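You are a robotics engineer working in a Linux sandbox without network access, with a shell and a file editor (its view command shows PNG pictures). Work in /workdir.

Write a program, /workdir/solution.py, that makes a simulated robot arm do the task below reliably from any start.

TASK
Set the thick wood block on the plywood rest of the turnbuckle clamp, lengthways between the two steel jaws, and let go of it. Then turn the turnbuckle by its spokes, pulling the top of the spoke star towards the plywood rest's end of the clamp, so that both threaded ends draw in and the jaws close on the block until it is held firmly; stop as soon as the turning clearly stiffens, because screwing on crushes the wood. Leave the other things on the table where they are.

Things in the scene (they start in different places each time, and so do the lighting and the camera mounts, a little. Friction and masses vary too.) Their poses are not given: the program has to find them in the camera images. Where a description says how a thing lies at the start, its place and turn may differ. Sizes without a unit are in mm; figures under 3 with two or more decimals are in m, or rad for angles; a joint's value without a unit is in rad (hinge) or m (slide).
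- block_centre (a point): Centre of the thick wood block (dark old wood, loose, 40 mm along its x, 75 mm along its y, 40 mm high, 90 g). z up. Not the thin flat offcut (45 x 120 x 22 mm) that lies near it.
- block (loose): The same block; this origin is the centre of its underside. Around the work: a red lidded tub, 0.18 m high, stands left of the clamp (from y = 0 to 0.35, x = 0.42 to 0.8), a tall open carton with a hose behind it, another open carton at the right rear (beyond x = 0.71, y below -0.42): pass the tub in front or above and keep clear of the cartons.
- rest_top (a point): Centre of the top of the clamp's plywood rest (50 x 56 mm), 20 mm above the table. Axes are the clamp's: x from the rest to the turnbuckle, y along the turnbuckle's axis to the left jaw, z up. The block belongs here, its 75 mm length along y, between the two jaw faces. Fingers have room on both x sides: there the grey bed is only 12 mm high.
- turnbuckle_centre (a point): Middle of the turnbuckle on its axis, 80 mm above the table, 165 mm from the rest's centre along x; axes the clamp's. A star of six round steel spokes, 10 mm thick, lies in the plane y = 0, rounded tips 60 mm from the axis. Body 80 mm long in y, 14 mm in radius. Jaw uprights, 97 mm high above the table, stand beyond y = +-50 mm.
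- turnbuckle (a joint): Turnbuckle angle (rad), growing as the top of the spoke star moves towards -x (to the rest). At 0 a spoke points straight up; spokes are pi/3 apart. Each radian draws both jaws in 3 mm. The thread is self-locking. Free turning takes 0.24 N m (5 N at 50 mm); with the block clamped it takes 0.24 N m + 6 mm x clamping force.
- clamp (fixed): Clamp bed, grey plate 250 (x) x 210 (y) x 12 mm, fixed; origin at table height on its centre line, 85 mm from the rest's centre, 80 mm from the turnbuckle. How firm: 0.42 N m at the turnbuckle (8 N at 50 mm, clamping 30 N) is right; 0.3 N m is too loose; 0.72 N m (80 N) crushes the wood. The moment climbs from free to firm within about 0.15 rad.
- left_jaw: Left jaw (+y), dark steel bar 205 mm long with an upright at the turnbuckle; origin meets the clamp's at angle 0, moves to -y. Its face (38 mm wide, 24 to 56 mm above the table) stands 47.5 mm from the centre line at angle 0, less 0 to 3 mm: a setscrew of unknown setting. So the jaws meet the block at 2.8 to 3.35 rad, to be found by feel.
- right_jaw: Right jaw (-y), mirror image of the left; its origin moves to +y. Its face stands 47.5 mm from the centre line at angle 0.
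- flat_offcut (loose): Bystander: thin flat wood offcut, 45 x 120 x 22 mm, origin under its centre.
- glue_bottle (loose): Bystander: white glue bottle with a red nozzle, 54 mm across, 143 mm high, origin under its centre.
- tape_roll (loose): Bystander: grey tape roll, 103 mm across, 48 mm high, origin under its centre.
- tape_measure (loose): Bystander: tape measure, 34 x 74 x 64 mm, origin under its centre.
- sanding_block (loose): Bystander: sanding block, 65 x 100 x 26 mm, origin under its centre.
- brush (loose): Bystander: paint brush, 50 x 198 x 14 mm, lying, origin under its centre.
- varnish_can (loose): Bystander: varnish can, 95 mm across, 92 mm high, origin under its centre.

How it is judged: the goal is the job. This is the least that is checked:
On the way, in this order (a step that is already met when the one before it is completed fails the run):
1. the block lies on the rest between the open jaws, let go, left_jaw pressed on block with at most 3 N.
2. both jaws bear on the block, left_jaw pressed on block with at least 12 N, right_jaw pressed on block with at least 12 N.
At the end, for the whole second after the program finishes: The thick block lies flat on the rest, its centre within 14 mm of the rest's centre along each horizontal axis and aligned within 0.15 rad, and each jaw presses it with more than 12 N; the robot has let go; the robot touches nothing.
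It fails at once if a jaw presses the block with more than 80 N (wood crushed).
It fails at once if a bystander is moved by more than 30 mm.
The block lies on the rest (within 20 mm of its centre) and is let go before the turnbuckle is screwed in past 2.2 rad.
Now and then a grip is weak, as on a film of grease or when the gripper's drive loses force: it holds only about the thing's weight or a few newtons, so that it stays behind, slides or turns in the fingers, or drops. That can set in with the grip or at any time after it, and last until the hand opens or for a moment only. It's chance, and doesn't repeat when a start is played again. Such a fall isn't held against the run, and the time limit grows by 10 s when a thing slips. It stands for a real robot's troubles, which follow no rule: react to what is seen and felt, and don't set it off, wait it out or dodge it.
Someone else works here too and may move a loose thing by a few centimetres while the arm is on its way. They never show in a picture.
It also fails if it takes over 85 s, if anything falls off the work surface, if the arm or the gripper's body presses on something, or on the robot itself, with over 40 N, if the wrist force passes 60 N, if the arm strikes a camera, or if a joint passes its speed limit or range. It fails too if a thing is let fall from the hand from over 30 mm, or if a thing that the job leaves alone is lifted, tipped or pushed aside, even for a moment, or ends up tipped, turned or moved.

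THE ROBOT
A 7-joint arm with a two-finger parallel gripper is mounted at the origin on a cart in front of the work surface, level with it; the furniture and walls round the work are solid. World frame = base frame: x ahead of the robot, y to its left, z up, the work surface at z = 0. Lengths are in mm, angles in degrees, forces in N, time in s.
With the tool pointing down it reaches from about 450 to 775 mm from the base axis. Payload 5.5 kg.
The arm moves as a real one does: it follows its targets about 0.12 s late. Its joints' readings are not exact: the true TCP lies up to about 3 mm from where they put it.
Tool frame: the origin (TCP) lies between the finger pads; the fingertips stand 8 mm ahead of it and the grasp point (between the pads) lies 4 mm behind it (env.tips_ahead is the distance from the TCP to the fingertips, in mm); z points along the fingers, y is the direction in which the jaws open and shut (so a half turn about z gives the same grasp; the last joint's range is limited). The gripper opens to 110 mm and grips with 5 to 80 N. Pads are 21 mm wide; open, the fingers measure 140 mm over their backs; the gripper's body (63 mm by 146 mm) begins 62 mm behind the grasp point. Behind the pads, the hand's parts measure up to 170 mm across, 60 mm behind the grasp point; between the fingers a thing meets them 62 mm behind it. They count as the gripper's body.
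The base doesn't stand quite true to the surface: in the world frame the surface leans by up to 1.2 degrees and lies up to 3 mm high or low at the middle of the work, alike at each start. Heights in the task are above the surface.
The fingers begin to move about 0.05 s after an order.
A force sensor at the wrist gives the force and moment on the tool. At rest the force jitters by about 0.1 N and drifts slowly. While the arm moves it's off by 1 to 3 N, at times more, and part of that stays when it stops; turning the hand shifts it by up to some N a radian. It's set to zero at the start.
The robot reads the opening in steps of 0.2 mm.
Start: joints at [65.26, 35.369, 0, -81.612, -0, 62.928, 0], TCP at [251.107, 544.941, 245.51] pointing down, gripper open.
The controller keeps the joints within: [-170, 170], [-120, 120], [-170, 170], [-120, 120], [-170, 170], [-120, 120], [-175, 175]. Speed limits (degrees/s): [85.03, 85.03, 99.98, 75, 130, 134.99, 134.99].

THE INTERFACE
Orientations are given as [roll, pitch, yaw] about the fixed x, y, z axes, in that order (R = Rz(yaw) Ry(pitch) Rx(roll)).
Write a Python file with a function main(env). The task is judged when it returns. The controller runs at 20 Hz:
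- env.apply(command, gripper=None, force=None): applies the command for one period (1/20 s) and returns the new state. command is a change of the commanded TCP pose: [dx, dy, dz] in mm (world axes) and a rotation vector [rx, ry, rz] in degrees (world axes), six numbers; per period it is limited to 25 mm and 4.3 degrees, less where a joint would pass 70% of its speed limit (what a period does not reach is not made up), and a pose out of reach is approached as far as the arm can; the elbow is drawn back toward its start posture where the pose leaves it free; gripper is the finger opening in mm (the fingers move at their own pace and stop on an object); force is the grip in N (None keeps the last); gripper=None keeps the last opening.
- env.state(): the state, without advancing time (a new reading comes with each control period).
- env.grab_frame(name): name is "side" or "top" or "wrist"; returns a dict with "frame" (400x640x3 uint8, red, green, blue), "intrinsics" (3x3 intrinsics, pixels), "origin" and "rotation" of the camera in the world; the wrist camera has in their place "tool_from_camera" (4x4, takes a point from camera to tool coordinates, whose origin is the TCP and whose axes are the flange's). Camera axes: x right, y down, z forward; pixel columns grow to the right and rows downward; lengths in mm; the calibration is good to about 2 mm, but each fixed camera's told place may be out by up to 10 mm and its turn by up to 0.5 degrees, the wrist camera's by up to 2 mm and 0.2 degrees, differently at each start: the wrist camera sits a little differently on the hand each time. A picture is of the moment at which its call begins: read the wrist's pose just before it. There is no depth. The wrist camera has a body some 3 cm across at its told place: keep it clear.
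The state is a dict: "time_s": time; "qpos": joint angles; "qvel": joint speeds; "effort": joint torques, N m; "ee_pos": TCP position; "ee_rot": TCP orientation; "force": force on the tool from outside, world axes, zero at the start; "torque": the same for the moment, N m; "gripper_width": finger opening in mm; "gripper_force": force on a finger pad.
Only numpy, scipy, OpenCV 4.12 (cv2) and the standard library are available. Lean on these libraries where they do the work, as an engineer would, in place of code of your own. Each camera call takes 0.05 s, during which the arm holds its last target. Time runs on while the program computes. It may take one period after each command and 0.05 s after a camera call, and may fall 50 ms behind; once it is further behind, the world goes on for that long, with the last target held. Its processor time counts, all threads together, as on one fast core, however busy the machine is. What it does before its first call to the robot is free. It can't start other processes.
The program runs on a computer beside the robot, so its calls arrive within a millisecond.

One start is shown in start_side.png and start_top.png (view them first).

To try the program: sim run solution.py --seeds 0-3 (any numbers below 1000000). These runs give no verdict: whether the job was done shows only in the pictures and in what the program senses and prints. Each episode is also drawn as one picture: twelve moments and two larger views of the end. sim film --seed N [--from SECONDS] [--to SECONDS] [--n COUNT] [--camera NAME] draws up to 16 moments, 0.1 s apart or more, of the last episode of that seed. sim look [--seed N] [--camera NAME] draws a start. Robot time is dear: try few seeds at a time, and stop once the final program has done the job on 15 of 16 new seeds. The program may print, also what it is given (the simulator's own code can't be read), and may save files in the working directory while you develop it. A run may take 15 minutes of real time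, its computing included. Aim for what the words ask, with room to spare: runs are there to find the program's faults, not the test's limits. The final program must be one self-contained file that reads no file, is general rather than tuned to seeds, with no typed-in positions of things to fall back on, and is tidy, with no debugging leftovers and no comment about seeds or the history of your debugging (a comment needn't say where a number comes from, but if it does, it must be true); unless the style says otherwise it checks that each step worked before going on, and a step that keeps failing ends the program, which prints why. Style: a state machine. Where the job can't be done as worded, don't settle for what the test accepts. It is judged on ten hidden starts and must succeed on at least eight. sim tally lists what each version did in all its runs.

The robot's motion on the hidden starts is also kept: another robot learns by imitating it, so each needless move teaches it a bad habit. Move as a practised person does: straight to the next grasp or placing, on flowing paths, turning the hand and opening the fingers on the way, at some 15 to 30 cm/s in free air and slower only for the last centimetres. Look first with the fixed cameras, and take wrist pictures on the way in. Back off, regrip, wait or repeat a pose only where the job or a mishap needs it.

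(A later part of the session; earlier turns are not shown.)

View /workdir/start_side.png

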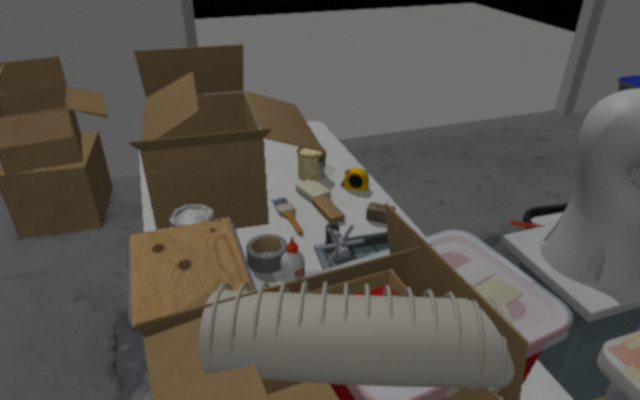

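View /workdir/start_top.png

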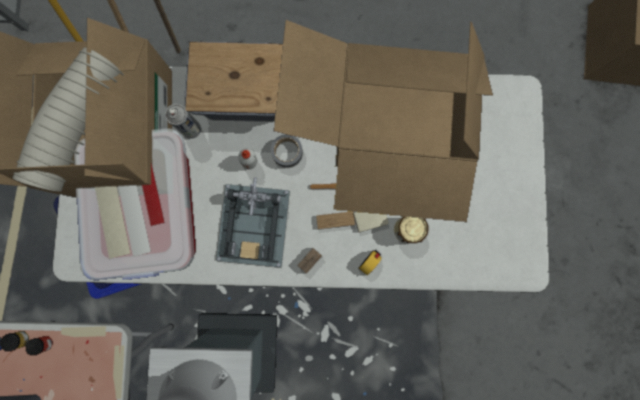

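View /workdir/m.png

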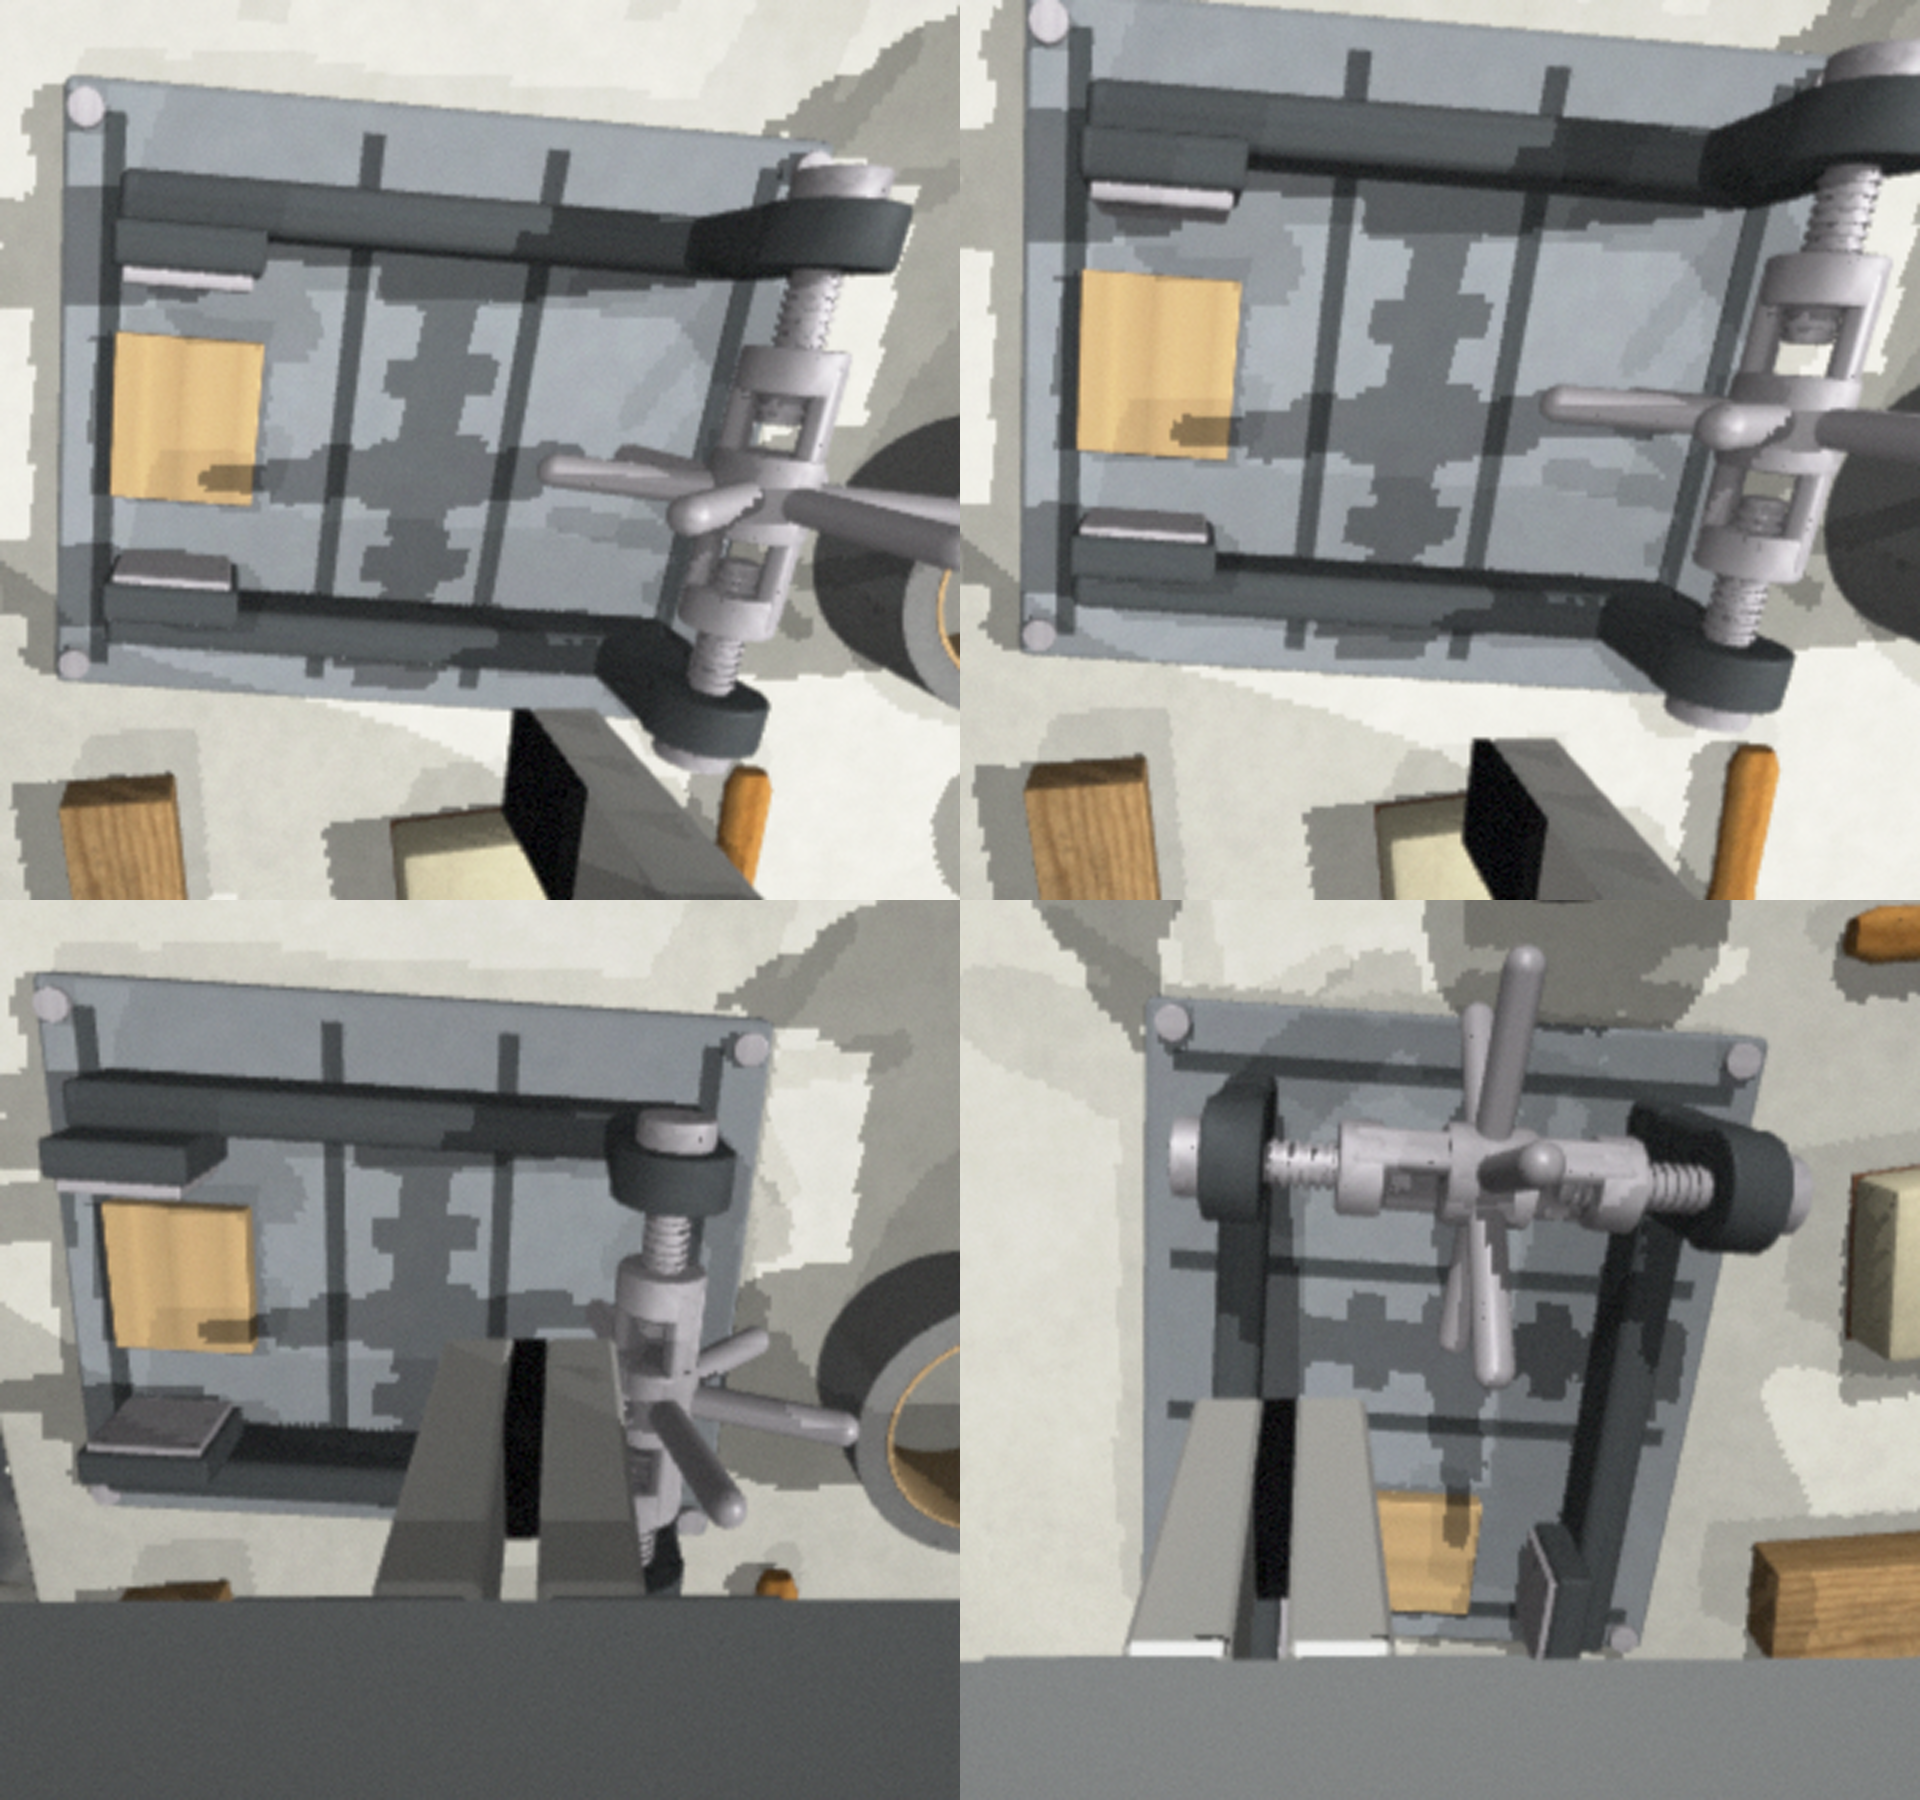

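```bash
cd /workdir; cat > vis.py <<'E'
import cv2
import numpy as np
from scipy.optimize import least_squares
from scipy.spatial.transform import Rotation

cv2.setNumThreads(1)

def rot_z(a):
    c, s = np.cos(a), np.sin(a)
    return np.array([[c, -s, 0], [s, c, 0], [0, 0, 1]])

def euler(rpy):
    return Rotation.from_euler("xyz", rpy, degrees=True).as_matrix()

class View:
    def __init__(self, shot, state=None):
        self.image = shot["frame"]
        self.K = np.asarray(shot["intrinsics"])
        if state is None:
            self.R, self.origin = euler(shot["rotation"]), np.asarray(shot["origin"])
        else:
            tool, mount = euler(state["ee_rot"]), np.asarray(shot["tool_from_camera"])
            self.R, self.origin = tool @ mount[:3, :3], state["ee_pos"] + tool @ mount[:3, 3]
    def project(self, p):
        q = (p - self.origin) @ self.R @ self.K.T
        return q[..., :2] / q[..., 2:]
    def plan(self, corner, size, step, z):
        """The plane at height z as seen from above: columns run along x, rows along y."""
        plane = np.array([[step, 0, corner[0]], [0, step, corner[1]], [0, 0, z]], float)
        plane[:, 2] -= self.origin
        return cv2.warpPerspective(self.image, self.K @ self.R.T @ plane, size,
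                                   flags=cv2.INTER_LINEAR | cv2.WARP_INVERSE_MAP, borderMode=cv2.BORDER_REPLICATE)

def log_colour(image):
    return np.log(image.astype(np.float32) + 4)

def table_colour(logs):
    px = logs[::3, ::3].reshape(-1, 3)
    px = px[np.ptp(px, axis=1) < 0.2]
    return np.median(px[px[:, 1] > np.percentile(px[:, 1], 60)], axis=0)

def patch(half, step, yaw, x, y):
    """Soft mask of the rectangle x[0]..x[1], y[0]..y[1], turned by yaw about the mask's middle."""
    gx, gy = np.meshgrid(*[np.arange(-half, half + 1, dtype=np.float32) * step] * 2)
    u, v = gx * np.cos(yaw) + gy * np.sin(yaw), gy * np.cos(yaw) - gx * np.sin(yaw)
    depth = np.minimum(np.minimum(u - x[0], x[1] - u), np.minimum(v - y[0], y[1] - v))
    return np.clip(depth / step + 0.5, 0, 1).astype(np.float32)

def mean_under(image, mask):
    return cv2.filter2D(image, -1, mask / mask.sum(), borderType=cv2.BORDER_REPLICATE)

def survey_clamp(view):
    corner, step = np.array([300., -450.]), 4.0
    logs = log_colour(view.plan(corner, (130, 130), step, 15))
    logs -= table_colour(logs)
    light, warm = np.maximum(logs[..., 1], -1.0), np.clip(logs[..., 0] - logs[..., 2], 0, 0.35)
    best = (-np.inf,)
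    for yaw in np.radians(np.arange(-30, 31, 2)):
        box = lambda x, y: patch(46, step, yaw, x, y)
        bed, rest = box((-125, 125), (-105, 105)), box((-110, -60), (-28, 28))
        rim = box((-137, 137), (-117, 117)) - bed
        inner = bed - box((-113, 113), (-93, 93))
        bars = box((-105, 100), (58, 80)) + box((-105, 100), (-80, -58))
        around = box((-120, -50), (-38, 38)) - rest
        unit = lambda m: m / m.sum()
        score = cv2.filter2D(light, -1, unit(rim) - 0.5 * unit(inner) - 0.5 * unit(bars)) + 2 * cv2.filter2D(warm, -1, unit(rest) - unit(around))
        _, top, _, at = cv2.minMaxLoc(score)
        if top > best[0]:
            best = (top, corner + step * np.array(at), yaw)
    return best

def woodness(logs):
    warm = logs[..., 0] - logs[..., 2]
    return np.clip((warm - 0.08) / 0.1, 0, 1) * np.clip((-0.3 - logs[..., 1]) / 0.15, 0, 1), warm

def survey_block(view):
    corner, step = np.array([280., -640.]), 4.0
    logs = log_colour(view.plan(corner, (110, 170), step, 35))
    logs -= table_colour(logs)
    wood, warm = woodness(logs)
    dark = wood * np.clip((0.46 - warm) / 0.14, 0, 1) * np.clip((-0.4 - logs[..., 1]) / 0.2, 0, 1)
    best = (-np.inf,)
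    for yaw in np.radians(np.arange(0, 180, 7.5)):
        box = lambda x, y: patch(15, step, yaw, x, y)
        ends = box((-20, 20), (-54, 54)) - box((-20, 20), (-42, 42))
        sides = box((-36, 36), (-37, 37)) - box((-24, 24), (-37, 37))
        core = box((-18, 18), (-35, 35))
        score = 0.5*mean_under(dark+wood, core) - 0.6 * mean_under(wood, ends) - 0.6 * mean_under(wood, sides)
        _, top, _, at = cv2.minMaxLoc(score)
        if top > best[0]:
            best = (top, corner + step * np.array(at), yaw, score)
    s=best[3].copy(); at=((best[1]-corner)/step).astype(int); cv2.circle(s,tuple(map(int,at)),12,0,-1)
    return best[:3]+(s.max(),)
E
cat > t1.py <<'E'
from vis import *
import time
np.set_printoptions(precision=0,suppress=True)
K=np.array([[430.907,0,319.855],[0,430.907,201.223],[0,0,1]])
ims=[]
ref=cv2.imread('tops/1.png',0).astype(np.float32)
for s in range(46):
    im=cv2.imread(f'tops/{s}.png')[...,::-1].copy()
    # register on the fixed furniture
    g=cv2.cvtColor(im,cv2.COLOR_RGB2GRAY).astype(np.float32);W=np.eye(3,dtype=np.float32);m=np.full(g.shape,255,np.uint8);m[120:285,190:450]=0
    for k in (21,9,3):
        _,W=cv2.findTransformECC(ref,g,W,cv2.MOTION_HOMOGRAPHY,(3,40,1e-4),m,k)
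    im=cv2.warpPerspective(im,W,(640,400),flags=cv2.INTER_CUBIC|cv2.WARP_INVERSE_MAP)
    v=View(dict(frame=im,intrinsics=K,origin=[471.854,-356.772,1377.32],rotation=[-175.346,-0.184,-91.093]))
    t=time.process_time();c=survey_clamp(v);t1=time.process_time();b=survey_block(v);t2=time.process_time()
    rel=rot_z(-c[2])[:2,:2]@(b[1]-c[1])
    print(s,'%.2f'%c[0],c[1],round(np.degrees(c[2])),'| %.2f %.2f'%(b[0],b[3]),b[1],np.degrees(b[2]).round(),rel,'flap',np.linalg.norm(np.maximum([582-b[1][0],b[1][1]+395],0)).round(),'%.2f %.2f'%(t1-t,t2-t1))
    o=cv2.resize(im[...,::-1],None,fx=2,fy=2)
    for (sc,p,y,*_),h,z in((c,(125,105),12),(b,(20,37.5),40)):
        P=np.array([[a*h[0],bb*h[1],z] for a,bb in((1,1),(1,-1),(-1,-1),(-1,1))])@rot_z(y).T+[*p,0]
        cv2.polylines(o,[(v.project(P)*2+.5).round().astype(np.int32)],True,(0,0,255),1)
    ims.append(cv2.resize(o[280:600,390:800],None,fx=.6,fy=.6,interpolation=cv2.INTER_AREA))
ims+=[ims[0]*0]*2
cv2.imwrite('m.png',np.vstack([np.hstack(ims[i:i+8]) for i in range(0,48,8)]))
E
python3 t1.py
```

View /workdir/m.png

```text
0 1.10 [ 548. -190.] -14 | 0.96 0.24 [ 476. -400.] 150.0 [ -19. -221.] flap 106.0 0.63 0.52
1 1.17 [ 560. -178.] 12 | 0.95 0.24 [ 460. -400.] 158.0 [-144. -196.] flap 122.0 0.62 0.52
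2 1.14 [ 544. -178.] -12 | 0.96 0.29 [ 556. -364.] 98.0 [  50. -179.] flap 40.0 0.63 0.52
3 1.09 [ 492. -142.] 2 | 0.91 0.29 [ 524. -348.] 68.0 [  25. -207.] flap 75.0 0.63 0.52
4 0.93 [ 560. -130.] -12 | 0.91 0.18 [ 572. -352.] 158.0 [  58. -215.] flap 44.0 0.67 0.52
5 1.06 [ 568. -194.] -6 | 0.85 0.18 [ 444. -412.] 53.0 [-101. -230.] flap 138.0 0.61 0.50
6 0.99 [ 580. -134.] -6 | 0.80 0.18 [ 472. -452.] 120.0 [ -74. -328.] flap 110.0 0.61 0.51
7 1.13 [ 584. -174.] -8 | 0.95 0.35 [ 456. -316.] 68.0 [-107. -158.] flap 149.0 0.62 0.52
8 1.04 [ 520. -174.] 6 | 0.76 0.21 [ 428. -492.] 120.0 [-125. -307.] flap 154.0 0.62 0.51
9 1.07 [612. -82.] 6 | 0.96 0.34 [ 404. -384.] 90.0 [-238. -279.] flap 178.0 0.61 0.51
10 1.07 [ 500. -202.] -10 | 0.92 0.29 [ 512. -468.] 60.0 [  58. -260.] flap 70.0 0.61 0.52
11 1.14 [ 504. -170.] -14 | 0.98 0.22 [ 384. -388.] 0.0 [ -64. -241.] flap 198.0 0.63 0.51
12 1.08 [ 536. -198.] -8 | 0.92 0.37 [ 460. -356.] 75.0 [ -53. -167.] flap 128.0 0.61 0.51
13 1.03 [ 592. -210.] -6 | 0.93 0.31 [ 544. -436.] 165.0 [ -24. -230.] flap 38.0 0.61 0.51
14 1.16 [ 596. -102.] 8 | 0.96 0.25 [ 464. -344.] 165.0 [-164. -221.] flap 129.0 0.61 0.51
15 0.96 [ 524. -170.] -12 | 0.73 0.33 [ 432. -348.] 112.0 [ -53. -193.] flap 157.0 0.65 0.53
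16 1.12 [ 580. -194.] -4 | 0.94 0.25 [ 604. -356.] 75.0 [  35. -160.] flap 39.0 0.61 0.52
17 1.03 [ 600. -106.] 12 | 0.90 0.25 [ 424. -368.] 135.0 [-227. -220.] flap 160.0 0.62 0.51
18 1.14 [ 548. -122.] 8 | 0.97 0.29 [ 604. -288.] 128.0 [  32. -172.] flap 107.0 0.63 0.52
19 1.07 [ 600. -138.] -12 | 0.90 0.28 [ 492. -332.] 158.0 [ -65. -212.] flap 110.0 0.63 0.51
20 1.16 [ 572. -102.] 2 | 0.96 0.29 [ 424. -464.] 60.0 [-161. -357.] flap 158.0 0.62 0.51
21 1.01 [ 604. -126.] -10 | 0.93 0.35 [ 468. -408.] 53.0 [ -85. -301.] flap 114.0 0.62 0.52
22 1.00 [ 524. -118.] 2 | 0.92 0.36 [ 500. -448.] 90.0 [ -36. -329.] flap 82.0 0.62 0.52
23 1.18 [ 588. -206.] -10 | 0.74 0.27 [ 576. -396.] 0.0 [  21. -189.] flap 6.0 0.64 0.52
24 1.04 [620. -98.] -2 | 0.76 0.33 [ 516. -288.] 75.0 [ -97. -194.] flap 126.0 0.62 0.51
25 0.95 [ 520. -186.] -4 | 0.93 0.31 [ 508. -492.] 68.0 [   9. -306.] flap 74.0 0.62 0.51
26 1.12 [ 500. -102.] -4 | 0.96 0.32 [ 540. -348.] 90.0 [  57. -243.] flap 63.0 0.62 0.51
27 1.18 [ 524. -130.] -4 | 0.96 0.27 [ 456. -300.] 68.0 [ -56. -174.] flap 158.0 0.61 0.51
28 1.15 [ 596. -186.] -14 | 0.96 0.25 [ 532. -348.] 45.0 [ -23. -173.] flap 69.0 0.62 0.52
29 1.16 [ 540. -126.] -8 | 0.94 0.34 [ 572. -292.] 82.0 [  55. -160.] flap 103.0 0.62 0.52
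30 1.12 [ 556. -114.] 4 | 0.94 0.31 [ 416. -428.] 68.0 [-162. -303.] flap 166.0 0.61 0.51
31 1.08 [ 500. -110.] 0 | 0.98 0.26 [ 572. -336.] 22.0 [  72. -226.] flap 60.0 0.61 0.51
32 0.91 [ 560. -138.] -4 | 0.85 0.16 [ 484. -488.] 158.0 [ -51. -354.] flap 98.0 0.62 0.52
33 0.90 [ 544. -154.] -6 | 0.88 0.20 [ 492. -496.] 15.0 [ -16. -346.] flap 90.0 0.63 0.52
34 0.95 [ 620. -114.] 4 | 0.90 0.28 [ 424. -284.] 0.0 [-207. -156.] flap 193.0 0.62 0.52
35 1.03 [ 544. -250.] 10 | 0.90 0.24 [ 504. -444.] 60.0 [ -73. -184.] flap 78.0 0.63 0.51
36 1.05 [ 576. -202.] -2 | 0.92 0.29 [ 500. -388.] 172.0 [ -69. -189.] flap 82.0 0.61 0.51
37 1.07 [ 572. -210.] 6 | 0.97 0.28 [ 448. -464.] 90.0 [-150. -240.] flap 134.0 0.61 0.51
38 1.08 [ 560. -130.] 2 | 0.91 0.32 [ 476. -308.] 120.0 [ -90. -175.] flap 137.0 0.63 0.52
39 1.11 [ 576. -138.] -6 | 0.96 0.23 [ 396. -312.] 0.0 [-161. -192.] flap 204.0 0.69 0.52
40 1.13 [ 604. -158.] -14 | 0.90 0.21 [ 460. -340.] 165.0 [ -96. -211.] flap 134.0 0.63 0.52
41 1.05 [ 580. -142.] 8 | 0.92 0.19 [ 380. -328.] 0.0 [-224. -156.] flap 213.0 0.63 0.51
42 1.04 [ 500. -114.] 4 | 0.90 0.29 [ 520. -428.] 0.0 [  -2. -315.] flap 62.0 0.62 0.51
43 1.09 [ 500. -206.] 8 | 0.96 0.19 [ 460. -408.] 0.0 [ -68. -194.] flap 122.0 0.62 0.51
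44 1.13 [ 540. -202.] 12 | 0.77 0.31 [ 592. -384.] 98.0 [  13. -189.] flap 11.0 0.61 0.50
45 1.11 [ 508. -106.] 8 | 0.94 0.23 [ 500. -384.] 172.0 [ -47. -274.] flap 83.0 0.62 0.51
```

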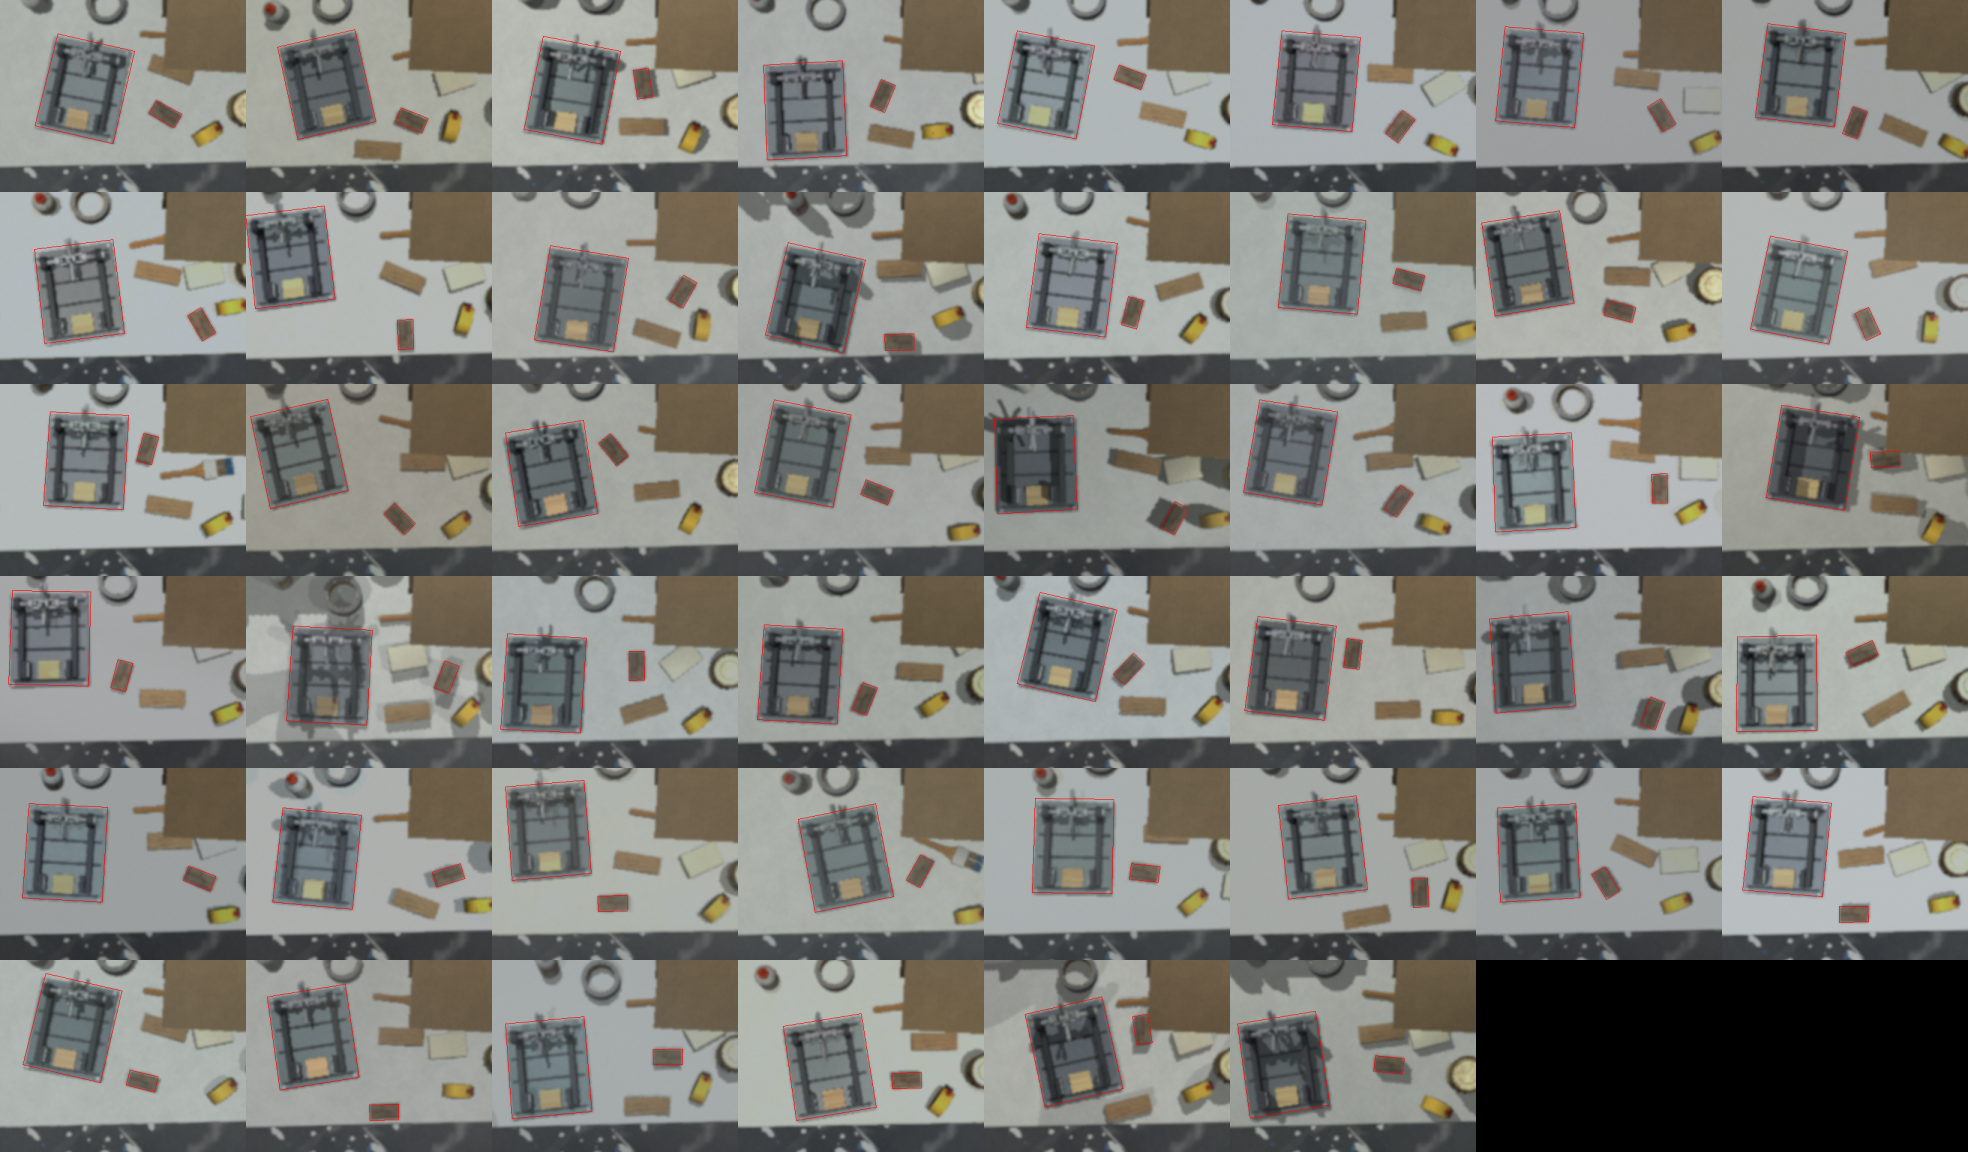

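```bash
cd /workdir; cat > t2.py <<'E'
from vis import *
import pickle,glob
np.set_printoptions(precision=2,suppress=True,linewidth=200)
o=pickle.load(open(sorted(glob.glob('d/p1*'))[0],'rb'))
V=[View(f,s) for s,f in o['w']]
print(survey_clamp(View(o['top'])))
def px(p,x,y): return np.array([(p[0]+.5)/3-.5+x,(p[1]+.5)/3-.5+y])
obs=[(7,px((116,333),240,10),(-110,28,20)),(7,px((264,344),240,10),(-60,28,20)),(7,px((251,505),240,10),(-60,-28,20)),(7,px((111,496),240,10),(-110,-28,20)),(7,px((67,74),240,10),(-125,105,12)),(7,px((56,678),240,10),(-125,-105,12)),
(11,px((34,71),130,100),(-125,105,12)),(11,px((773,121),130,100),(125,105,12)),(11,px((250,306),130,100),(-60,28,20)),(11,px((257,453),130,100),(-60,-28,20)),(12,px((187,96),200,80),(125,105,12)),(12,px((808,138),200,80),(125,-105,12)),(12,px((509,714),200,80),(-110,-28,20))]
def T(p,X): return np.array(X)@Rotation.from_euler('xyz',[p[4],p[5],p[3]],degrees=True).as_matrix().T+p[:3]
r=least_squares(lambda p:np.concatenate([V[i].project(T(p,X))-u for i,u,X in obs]),[520,-186,0,-4,0,0]);print(r.x,r.fun);p=r.x
ims=[]
for i,z in((7,12),(12,12),(8,32),(11,12)):
    gx,gy=np.meshgrid(np.arange(-140,140,1/3),np.arange(120,-120,-1/3));u=V[i].project(T(p,np.dstack([gx,gy,gx*0+z]))).astype(np.float32)
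    im=cv2.remap(V[i].image[...,::-1].copy(),u[...,0],u[...,1],cv2.INTER_CUBIC)
    for a in range(-120,121,20):
        cv2.putText(im,str(a),((a+140)*3-10,12),0,.4,(0,0,255));cv2.putText(im,str(a),(0,(120-a)*3+4),0,.4,(0,0,255))
        for b in range(-120,121,20): cv2.circle(im,((a+140)*3,(120-b)*3),1,(0,0,255),-1)
    ims.append(im)
cv2.imwrite('m.png',np.vstack([np.hstack(ims[:2]),np.hstack(ims[2:])]))
E
python3 t2.py
```

View /workdir/m.png

```text
(0.9465253353118896, array([ 520., -202.]), np.float64(-0.06981317007977318))
[ 527.61 -196.88   -4.78   -3.47    0.51    2.09] [-2.02 -0.87 -1.84 -0.9  -1.7  -0.81 -1.78 -0.73  1.44 -0.44  2.73  0.53  2.01  1.5   1.89 -0.76 -2.07  1.65 -1.65 -0.34  2.   -1.35 -1.62 -2.48  1.16  1.05]
```

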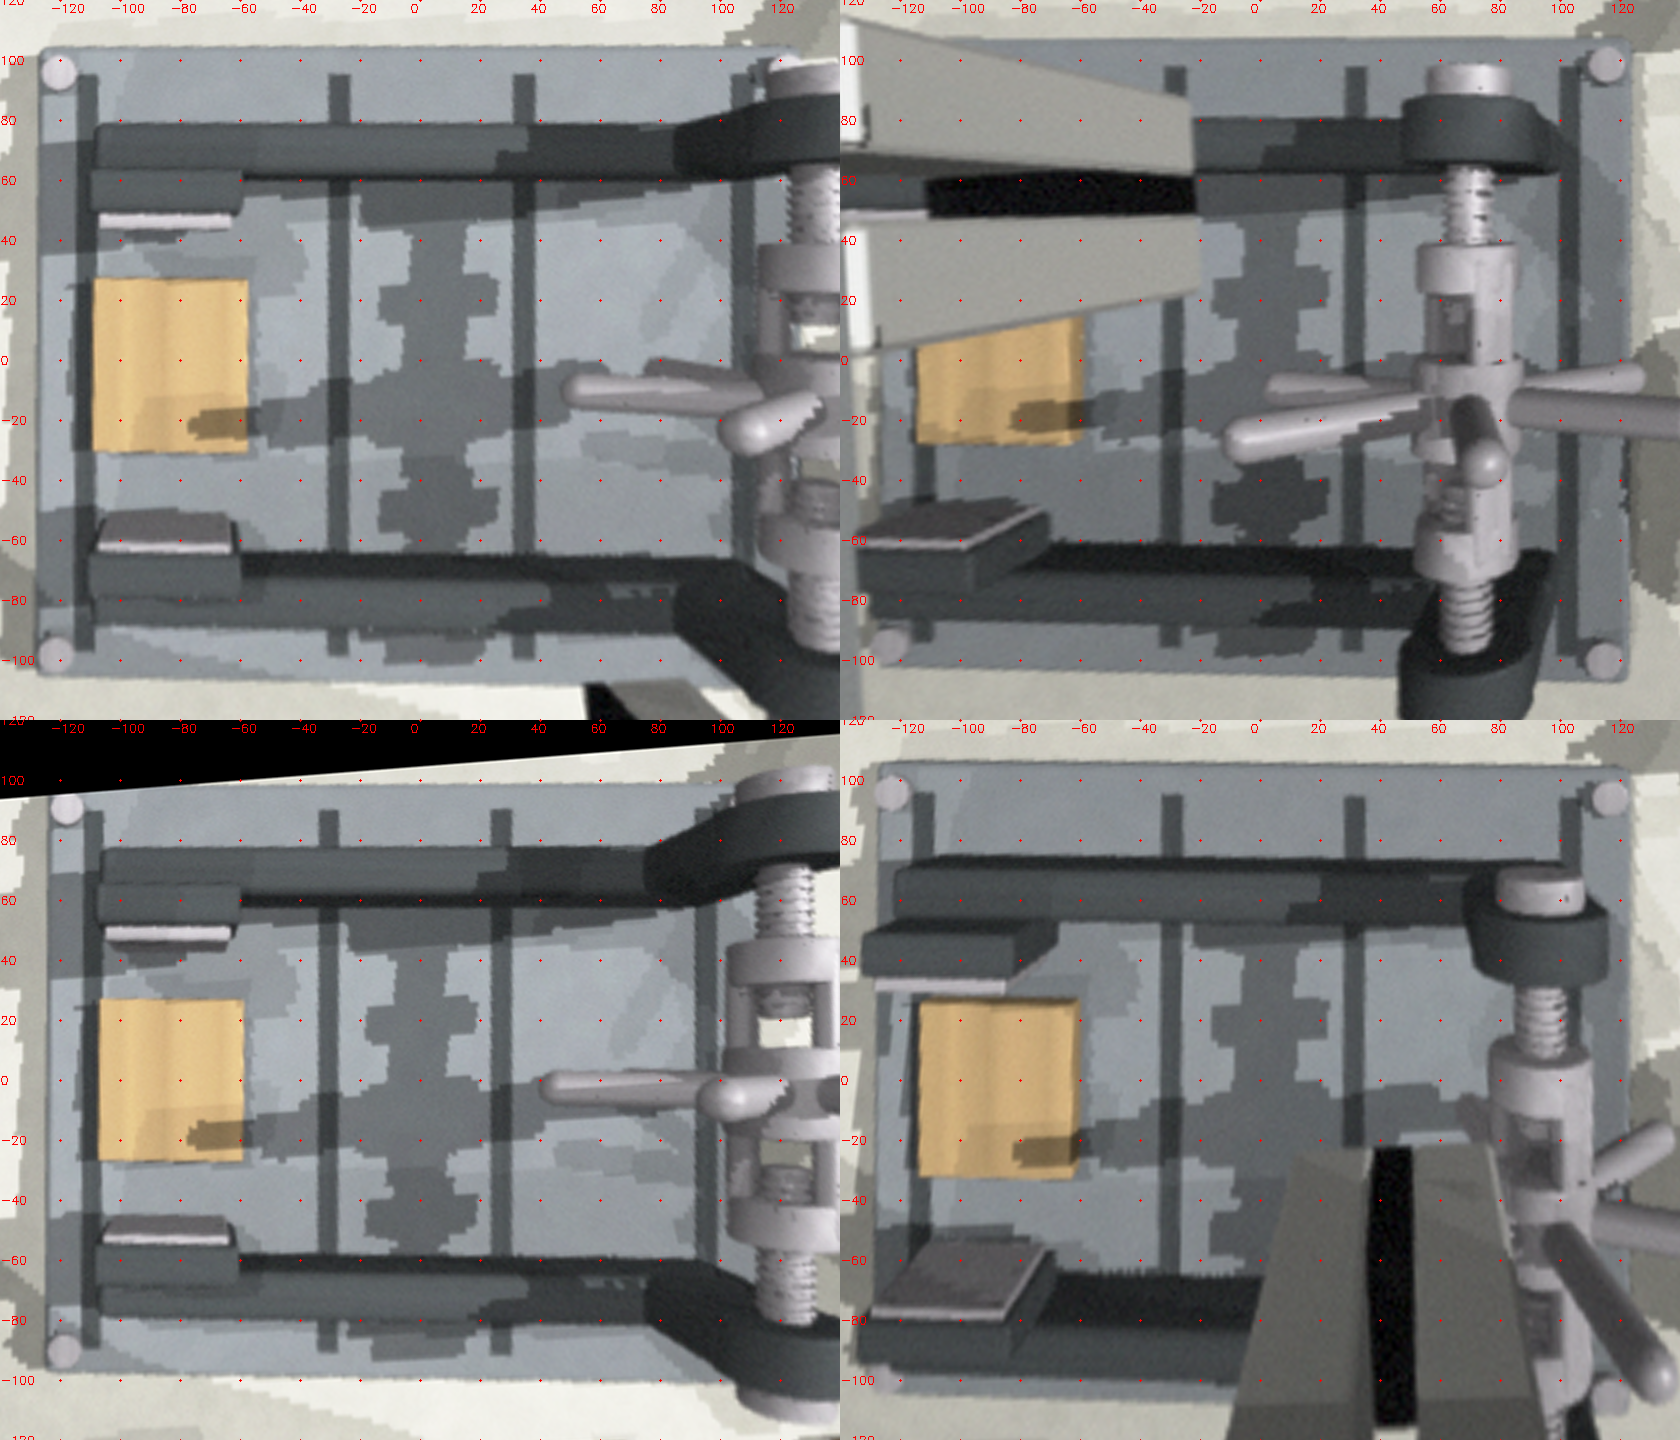

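```bash
cd /workdir; cat > t3.py <<'E'
from vis import *
import pickle,glob
np.set_printoptions(precision=2,suppress=True,linewidth=200)
o=pickle.load(open(sorted(glob.glob('d/p1*'))[0],'rb'))
V=[View(f,s) for s,f in o['w']]
RAILS=[-111.5,-28.5,32.5,104.5]
def model(cam):
    P=[];N=[];C=[];G=[]
    def add(pts,n,z,c,g):
        for q in pts:
            zz=z[1] if (cam[:2]-q)@n>0 else z[0]
            P.append([*q,zz]);N.append([*n,0]);C.append(c);G.append(g)
    for s in(-1,1):
        add([np.array([x,105*s]) for x in np.arange(-110,70,6)],np.array([0,s]),(12,0),0,0)
        add([np.array([125*s,y]) for y in np.arange(-85,86,6)],np.array([s,0]),(12,0),0,0)
        add([np.array([x,28*s]) for x in np.arange(-106,-63,3)],np.array([0,s]),(20,12),1,0)
        add([np.array([-85+25*s,y]) for y in np.arange(-24,25,3)],np.array([s,0]),(20,12),1,0)
        for k,x in enumerate(RAILS):
            if k: add([np.array([x+3.5*s,y]) for y in np.r_[np.arange(-50,51,6),-88,88]],np.array([s,0]),(12,12),0,2*k+(s>0))
    return map(np.array,(P,N,C,G))
def RT(p): return Rotation.from_euler('xyz',[p[4],p[5],p[3]],degrees=True).as_matrix()
def measure(v,p,k=5):
    R=RT(p);P,N,C,G=model((v.origin-p[:3])@R)
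    W=P@R.T+p[:3];u=v.project(W);t=v.project(W+np.cross(N,[0,0,1])@R.T)-u;n=v.project(W+N@R.T)-u
    m=np.c_[t[:,1],-t[:,0]];m/=np.linalg.norm(m,axis=1)[:,None];m*=np.sign((m*n).sum(1))[:,None]
    s=np.arange(-k,k+.1,.5);q=(u[:,None]+s[None,:,None]*m[:,None]).astype(np.float32)
    c=cv2.remap(v.image.astype(np.float32),q[...,0],q[...,1],cv2.INTER_LINEAR)
    f=np.where(C[:,None]==0,c.mean(2),c[...,2]-c[...,0]);g=f[:,3:]-f[:,:-3];sm=(s[3:]+s[:-3])/2
    i=g[:,1:-1].argmax(1)+1;r=np.arange(len(i));a,b,cc=g[r,i-1],g[r,i],g[r,i+1]
    d=sm[i]+.25*(a-cc)/np.minimum(a-2*b+cc,-1e-3)
    ok=(b>12)&(b>=a)&(b>=cc)&(u[:,1]>5)&(u[:,1]<325)&(u[:,0]>5)&(u[:,0]<635)
    return P[ok],m[ok],(u+d[:,None]*m)[ok],N[ok],G[ok]
p0=np.array([527.6,-196.9,-4.8,-3.5,.5,2]);M={}
for i in range(3,14):
    v=V[i];p=p0.copy()
    for k in(6,3,2):
        P,m,u,N,G=M[i]=measure(v,p,k)
        r=least_squares(lambda p:((v.project(P@RT(p).T+p[:3])-u)*m).sum(1),p,loss='cauchy',f_scale=.4);p=r.x
    print(i,v.origin,p,len(P),np.median(abs(r.fun)))
def res(x):
    out=[]
    for i,(P,m,u,N,G) in M.items():
        s,f=o['w'][i];v=View(f,s);v.origin=v.origin+v.R@x[6:9];v.R=v.R@Rotation.from_rotvec(x[9:12],degrees=True).as_matrix()
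        P=P+np.outer(np.r_[0,0,x[14:20]][G],[1,0,0])
        q=(P@RT(x).T+x[:3]-v.origin)@v.R;q=q[:,:2]/q[:,2:];q=q*(1+x[12]/100+x[13]/100*(q**2).sum(1)[:,None])
        out.append(((q*v.K[0,0]+v.K[:2,2]-u)*m).sum(1))
    return np.concatenate(out+[x[6:9]/5,x[9:12]])
for free in([0,1,2,3,4,5,*range(14,20)],[*range(12),*range(14,20)],[*range(13),*range(14,20)],list(range(20))):
    x=np.r_[p0,np.zeros(14)]
    def f(y): x[free]=y;return res(x)
    r=least_squares(f,x[free].copy(),loss='cauchy',f_scale=.4);print(x,np.median(abs(r.fun)),r.cost)
E
python3 t3.py
```

```text
3 [486.79  10.7  370.91] [ 528.   -198.52   -5.4    -3.73    0.9     1.77] 181 0.2301629156045619
4 [480.11 -37.23 359.25] [ 528.25 -198.33   -4.2    -3.91   -1.05    1.58] 201 0.1983742973426399
5 [473.44 -80.9  345.98] [ 528.36 -197.33   -2.95   -3.83   -0.51    2.26] 207 0.2461583973746902
6 [ 467.44 -119.75  332.14] [ 528.69 -197.29   -2.77   -3.57    0.25    2.29] 213 0.27192695270878214
7 [ 462.23 -153.5   318.94] [ 528.96 -197.45   -2.87   -3.48    0.35    1.99] 213 0.23696301469076278
8 [ 457.82 -181.95  307.28] [ 528.86 -197.77   -1.89   -3.69    0.07    1.44] 219 0.23241230687980252
9 [ 454.76 -201.46  299.14] [ 529.43 -198.64   -3.45   -4.04   -0.95    1.19] 205 0.2558977398272626
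10 [464.76 -71.49 279.15] [ 528.73 -197.63   -2.78   -3.46    0.44    1.75] 194 0.2838441124950578
11 [584.74 -71.47 309.13] [ 526.   -196.56   -4.07   -3.97    0.59    3.62] 182 0.18023853644700516
12 [ 658.53 -154.74  309.13] [ 526.48 -196.43   -5.97   -3.67   -1.03    0.15] 172 0.15840840629471092
13 [ 558.55 -154.75  329.15] [ 528.8  -195.3    -3.14   -3.54    0.73    3.09] 175 0.17765311621429714
[ 529.66 -197.64   -0.93   -3.62    0.11    0.39    0.      0.      0.      0.      0.      0.      0.      0.     -1.11   -0.93   -1.71   -1.37   -3.1    -2.73] 0.34655199698264766 179.74250836136346
[ 531.45 -196.91    0.05   -3.26    0.3     0.32    1.78   -0.91   -0.27   -0.12    0.01   -0.39    0.      0.     -1.38   -1.23   -2.17   -1.88   -4.04   -3.68] 0.14150323836277015 96.95229781812449
[ 531.45 -196.91   -0.43   -3.27    0.31    0.32    1.74   -1.15   -0.31   -0.14    0.02   -0.39    0.17    0.     -1.38   -1.24   -2.18   -1.89   -4.05   -3.68] 0.14133424871440237 96.89353514099186
[ 531.53 -196.97    1.64   -3.26    0.34    0.18    1.8    -0.8    -0.24   -0.19    0.01   -0.4    -0.17   -1.43   -1.49   -1.35   -2.33   -2.05   -4.04   -3.57] 0.13595711046115497 91.60928286335397
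```

```bash
cd /workdir; cat > t4.py <<'E'
from vis import *
import pickle,glob,time
np.set_printoptions(precision=2,suppress=True,linewidth=200)
o=pickle.load(open(sorted(glob.glob('d/p1*'))[0],'rb'))
V=[View(f,s) for s,f in o['w']]
R=rot_z(np.radians(-3.6));c=np.array([529.7,-197.6,-1])
def score(v):
    ph=np.radians(np.arange(0,60,1.5));th=ph[:,None]+np.radians([-120,-60,0,60])
    a=np.stack([-np.sin(th),0*th,np.cos(th)],-1)@R.T;hub=c+R@[80,0,80]
    ray=hub+40*a-v.origin;ray/=np.linalg.norm(ray,axis=-1,keepdims=True)
    s=np.cross(a,ray);s/=np.linalg.norm(s,axis=-1,keepdims=True);e=np.cross(ray,s)
    r=np.r_[np.tile(np.arange(25,56,6),2),55,55,55,55,55];ang=np.radians(np.r_[[90]*6,[-90]*6,-55,-25,0,25,55])
    n=s[:,:,None]*np.sin(ang)[:,None]+e[:,:,None]*np.cos(ang)[:,None]
    m=hub+a[:,:,None]*r[:,None]
    ui,uo=v.project(m+4*n).reshape(40,-1,2),v.project(m+6*n).reshape(40,-1,2)
    im=v.image.astype(np.float32);g=np.arange(-4,4.1,1);S=[]
    for dx in g:
        for dy in g:
            d=v.project(hub+R@[dx,dy,0])-v.project(hub)
            A,B=[cv2.remap(im,(u+d).astype(np.float32),None,cv2.INTER_LINEAR,borderMode=cv2.BORDER_REPLICATE) for u in(ui,uo)]
            S.append(np.minimum(abs(A-B).sum(-1),80).mean(1))
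    S=np.array(S);k,i=np.unravel_index(S.argmax(),S.shape);prof=S.max(0)
    far=abs((np.arange(40)-i+20)%40-20)>5
    return np.degrees(ph[i]),g[k//9],g[k%9],S.max(),prof[far].max()
for i in range(4,14):
    t=time.process_time();print(i,np.array(score(V[i])),time.process_time()-t)
E
python3 t4.py
python3 - <<'E'
import pickle,glob,cv2,numpy as np
o=pickle.load(open(sorted(glob.glob('/workdir/d/p1*'))[0],'rb'))
im=o['w'][12][1]['frame'].astype(float)
for n,(x,y) in dict(table=(150,200),shadow=(400,30),blk=(620,240),blk2=(600,255),blk3=(625,270),off=(520,315),offside=(520,295),sand=(560,200),brush=(560,85),tape=(610,310),bed=(330,250),rest=(350,300),finger=(330,280)).items():
    c=im[y-2:y+3,x-2:x+3].mean((0,1));l=np.log(c+4);print(n,c.round(),(l[0]-l[1]).round(2),(l[1]-l[2]).round(2))
E
```

```text
4 [48.    0.    1.   40.98 40.28] 0.019265990000000066
5 [48.    3.    0.   59.65 56.66] 0.01693297699999996
6 [42.   -4.    0.   65.32 49.39] 0.015953981999999867
7 [45.    3.   -1.   65.25 53.86] 0.01631107300000001
8 [45.   4.   0.  63.3 60.6] 0.015844847999999967
9 [45.    4.    0.   60.37 52.09] 0.015840767000000033
10 [46.5   3.   -1.   66.45 51.53] 0.016385759000000055
11 [48.    1.    1.   43.77 38.99] 0.016067142999999895
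12 [45.    2.    2.   67.15 54.15] 0.016429980000000066
13 [19.5   4.    4.   53.79 52.37] 0.016987046999999977
table [217. 215. 204.] 0.01 0.05
shadow [98. 97. 92.] 0.01 0.05
blk [74. 59. 44.] 0.2 0.28
blk2 [66. 53. 39.] 0.2 0.28
blk3 [115.  95.  73.] 0.19 0.25
off [159. 126.  85.] 0.23 0.38
offside [124.  98.  65.] 0.23 0.39
sand [190. 182. 154.] 0.04 0.17
brush [161. 113.  58.] 0.34 0.64
tape [158. 127.  15.] 0.21 1.92
bed [161. 160. 155.] 0.01 0.03
rest [189. 159. 114.] 0.17 0.32
finger [161. 160. 155.] 0.01 0.03
```

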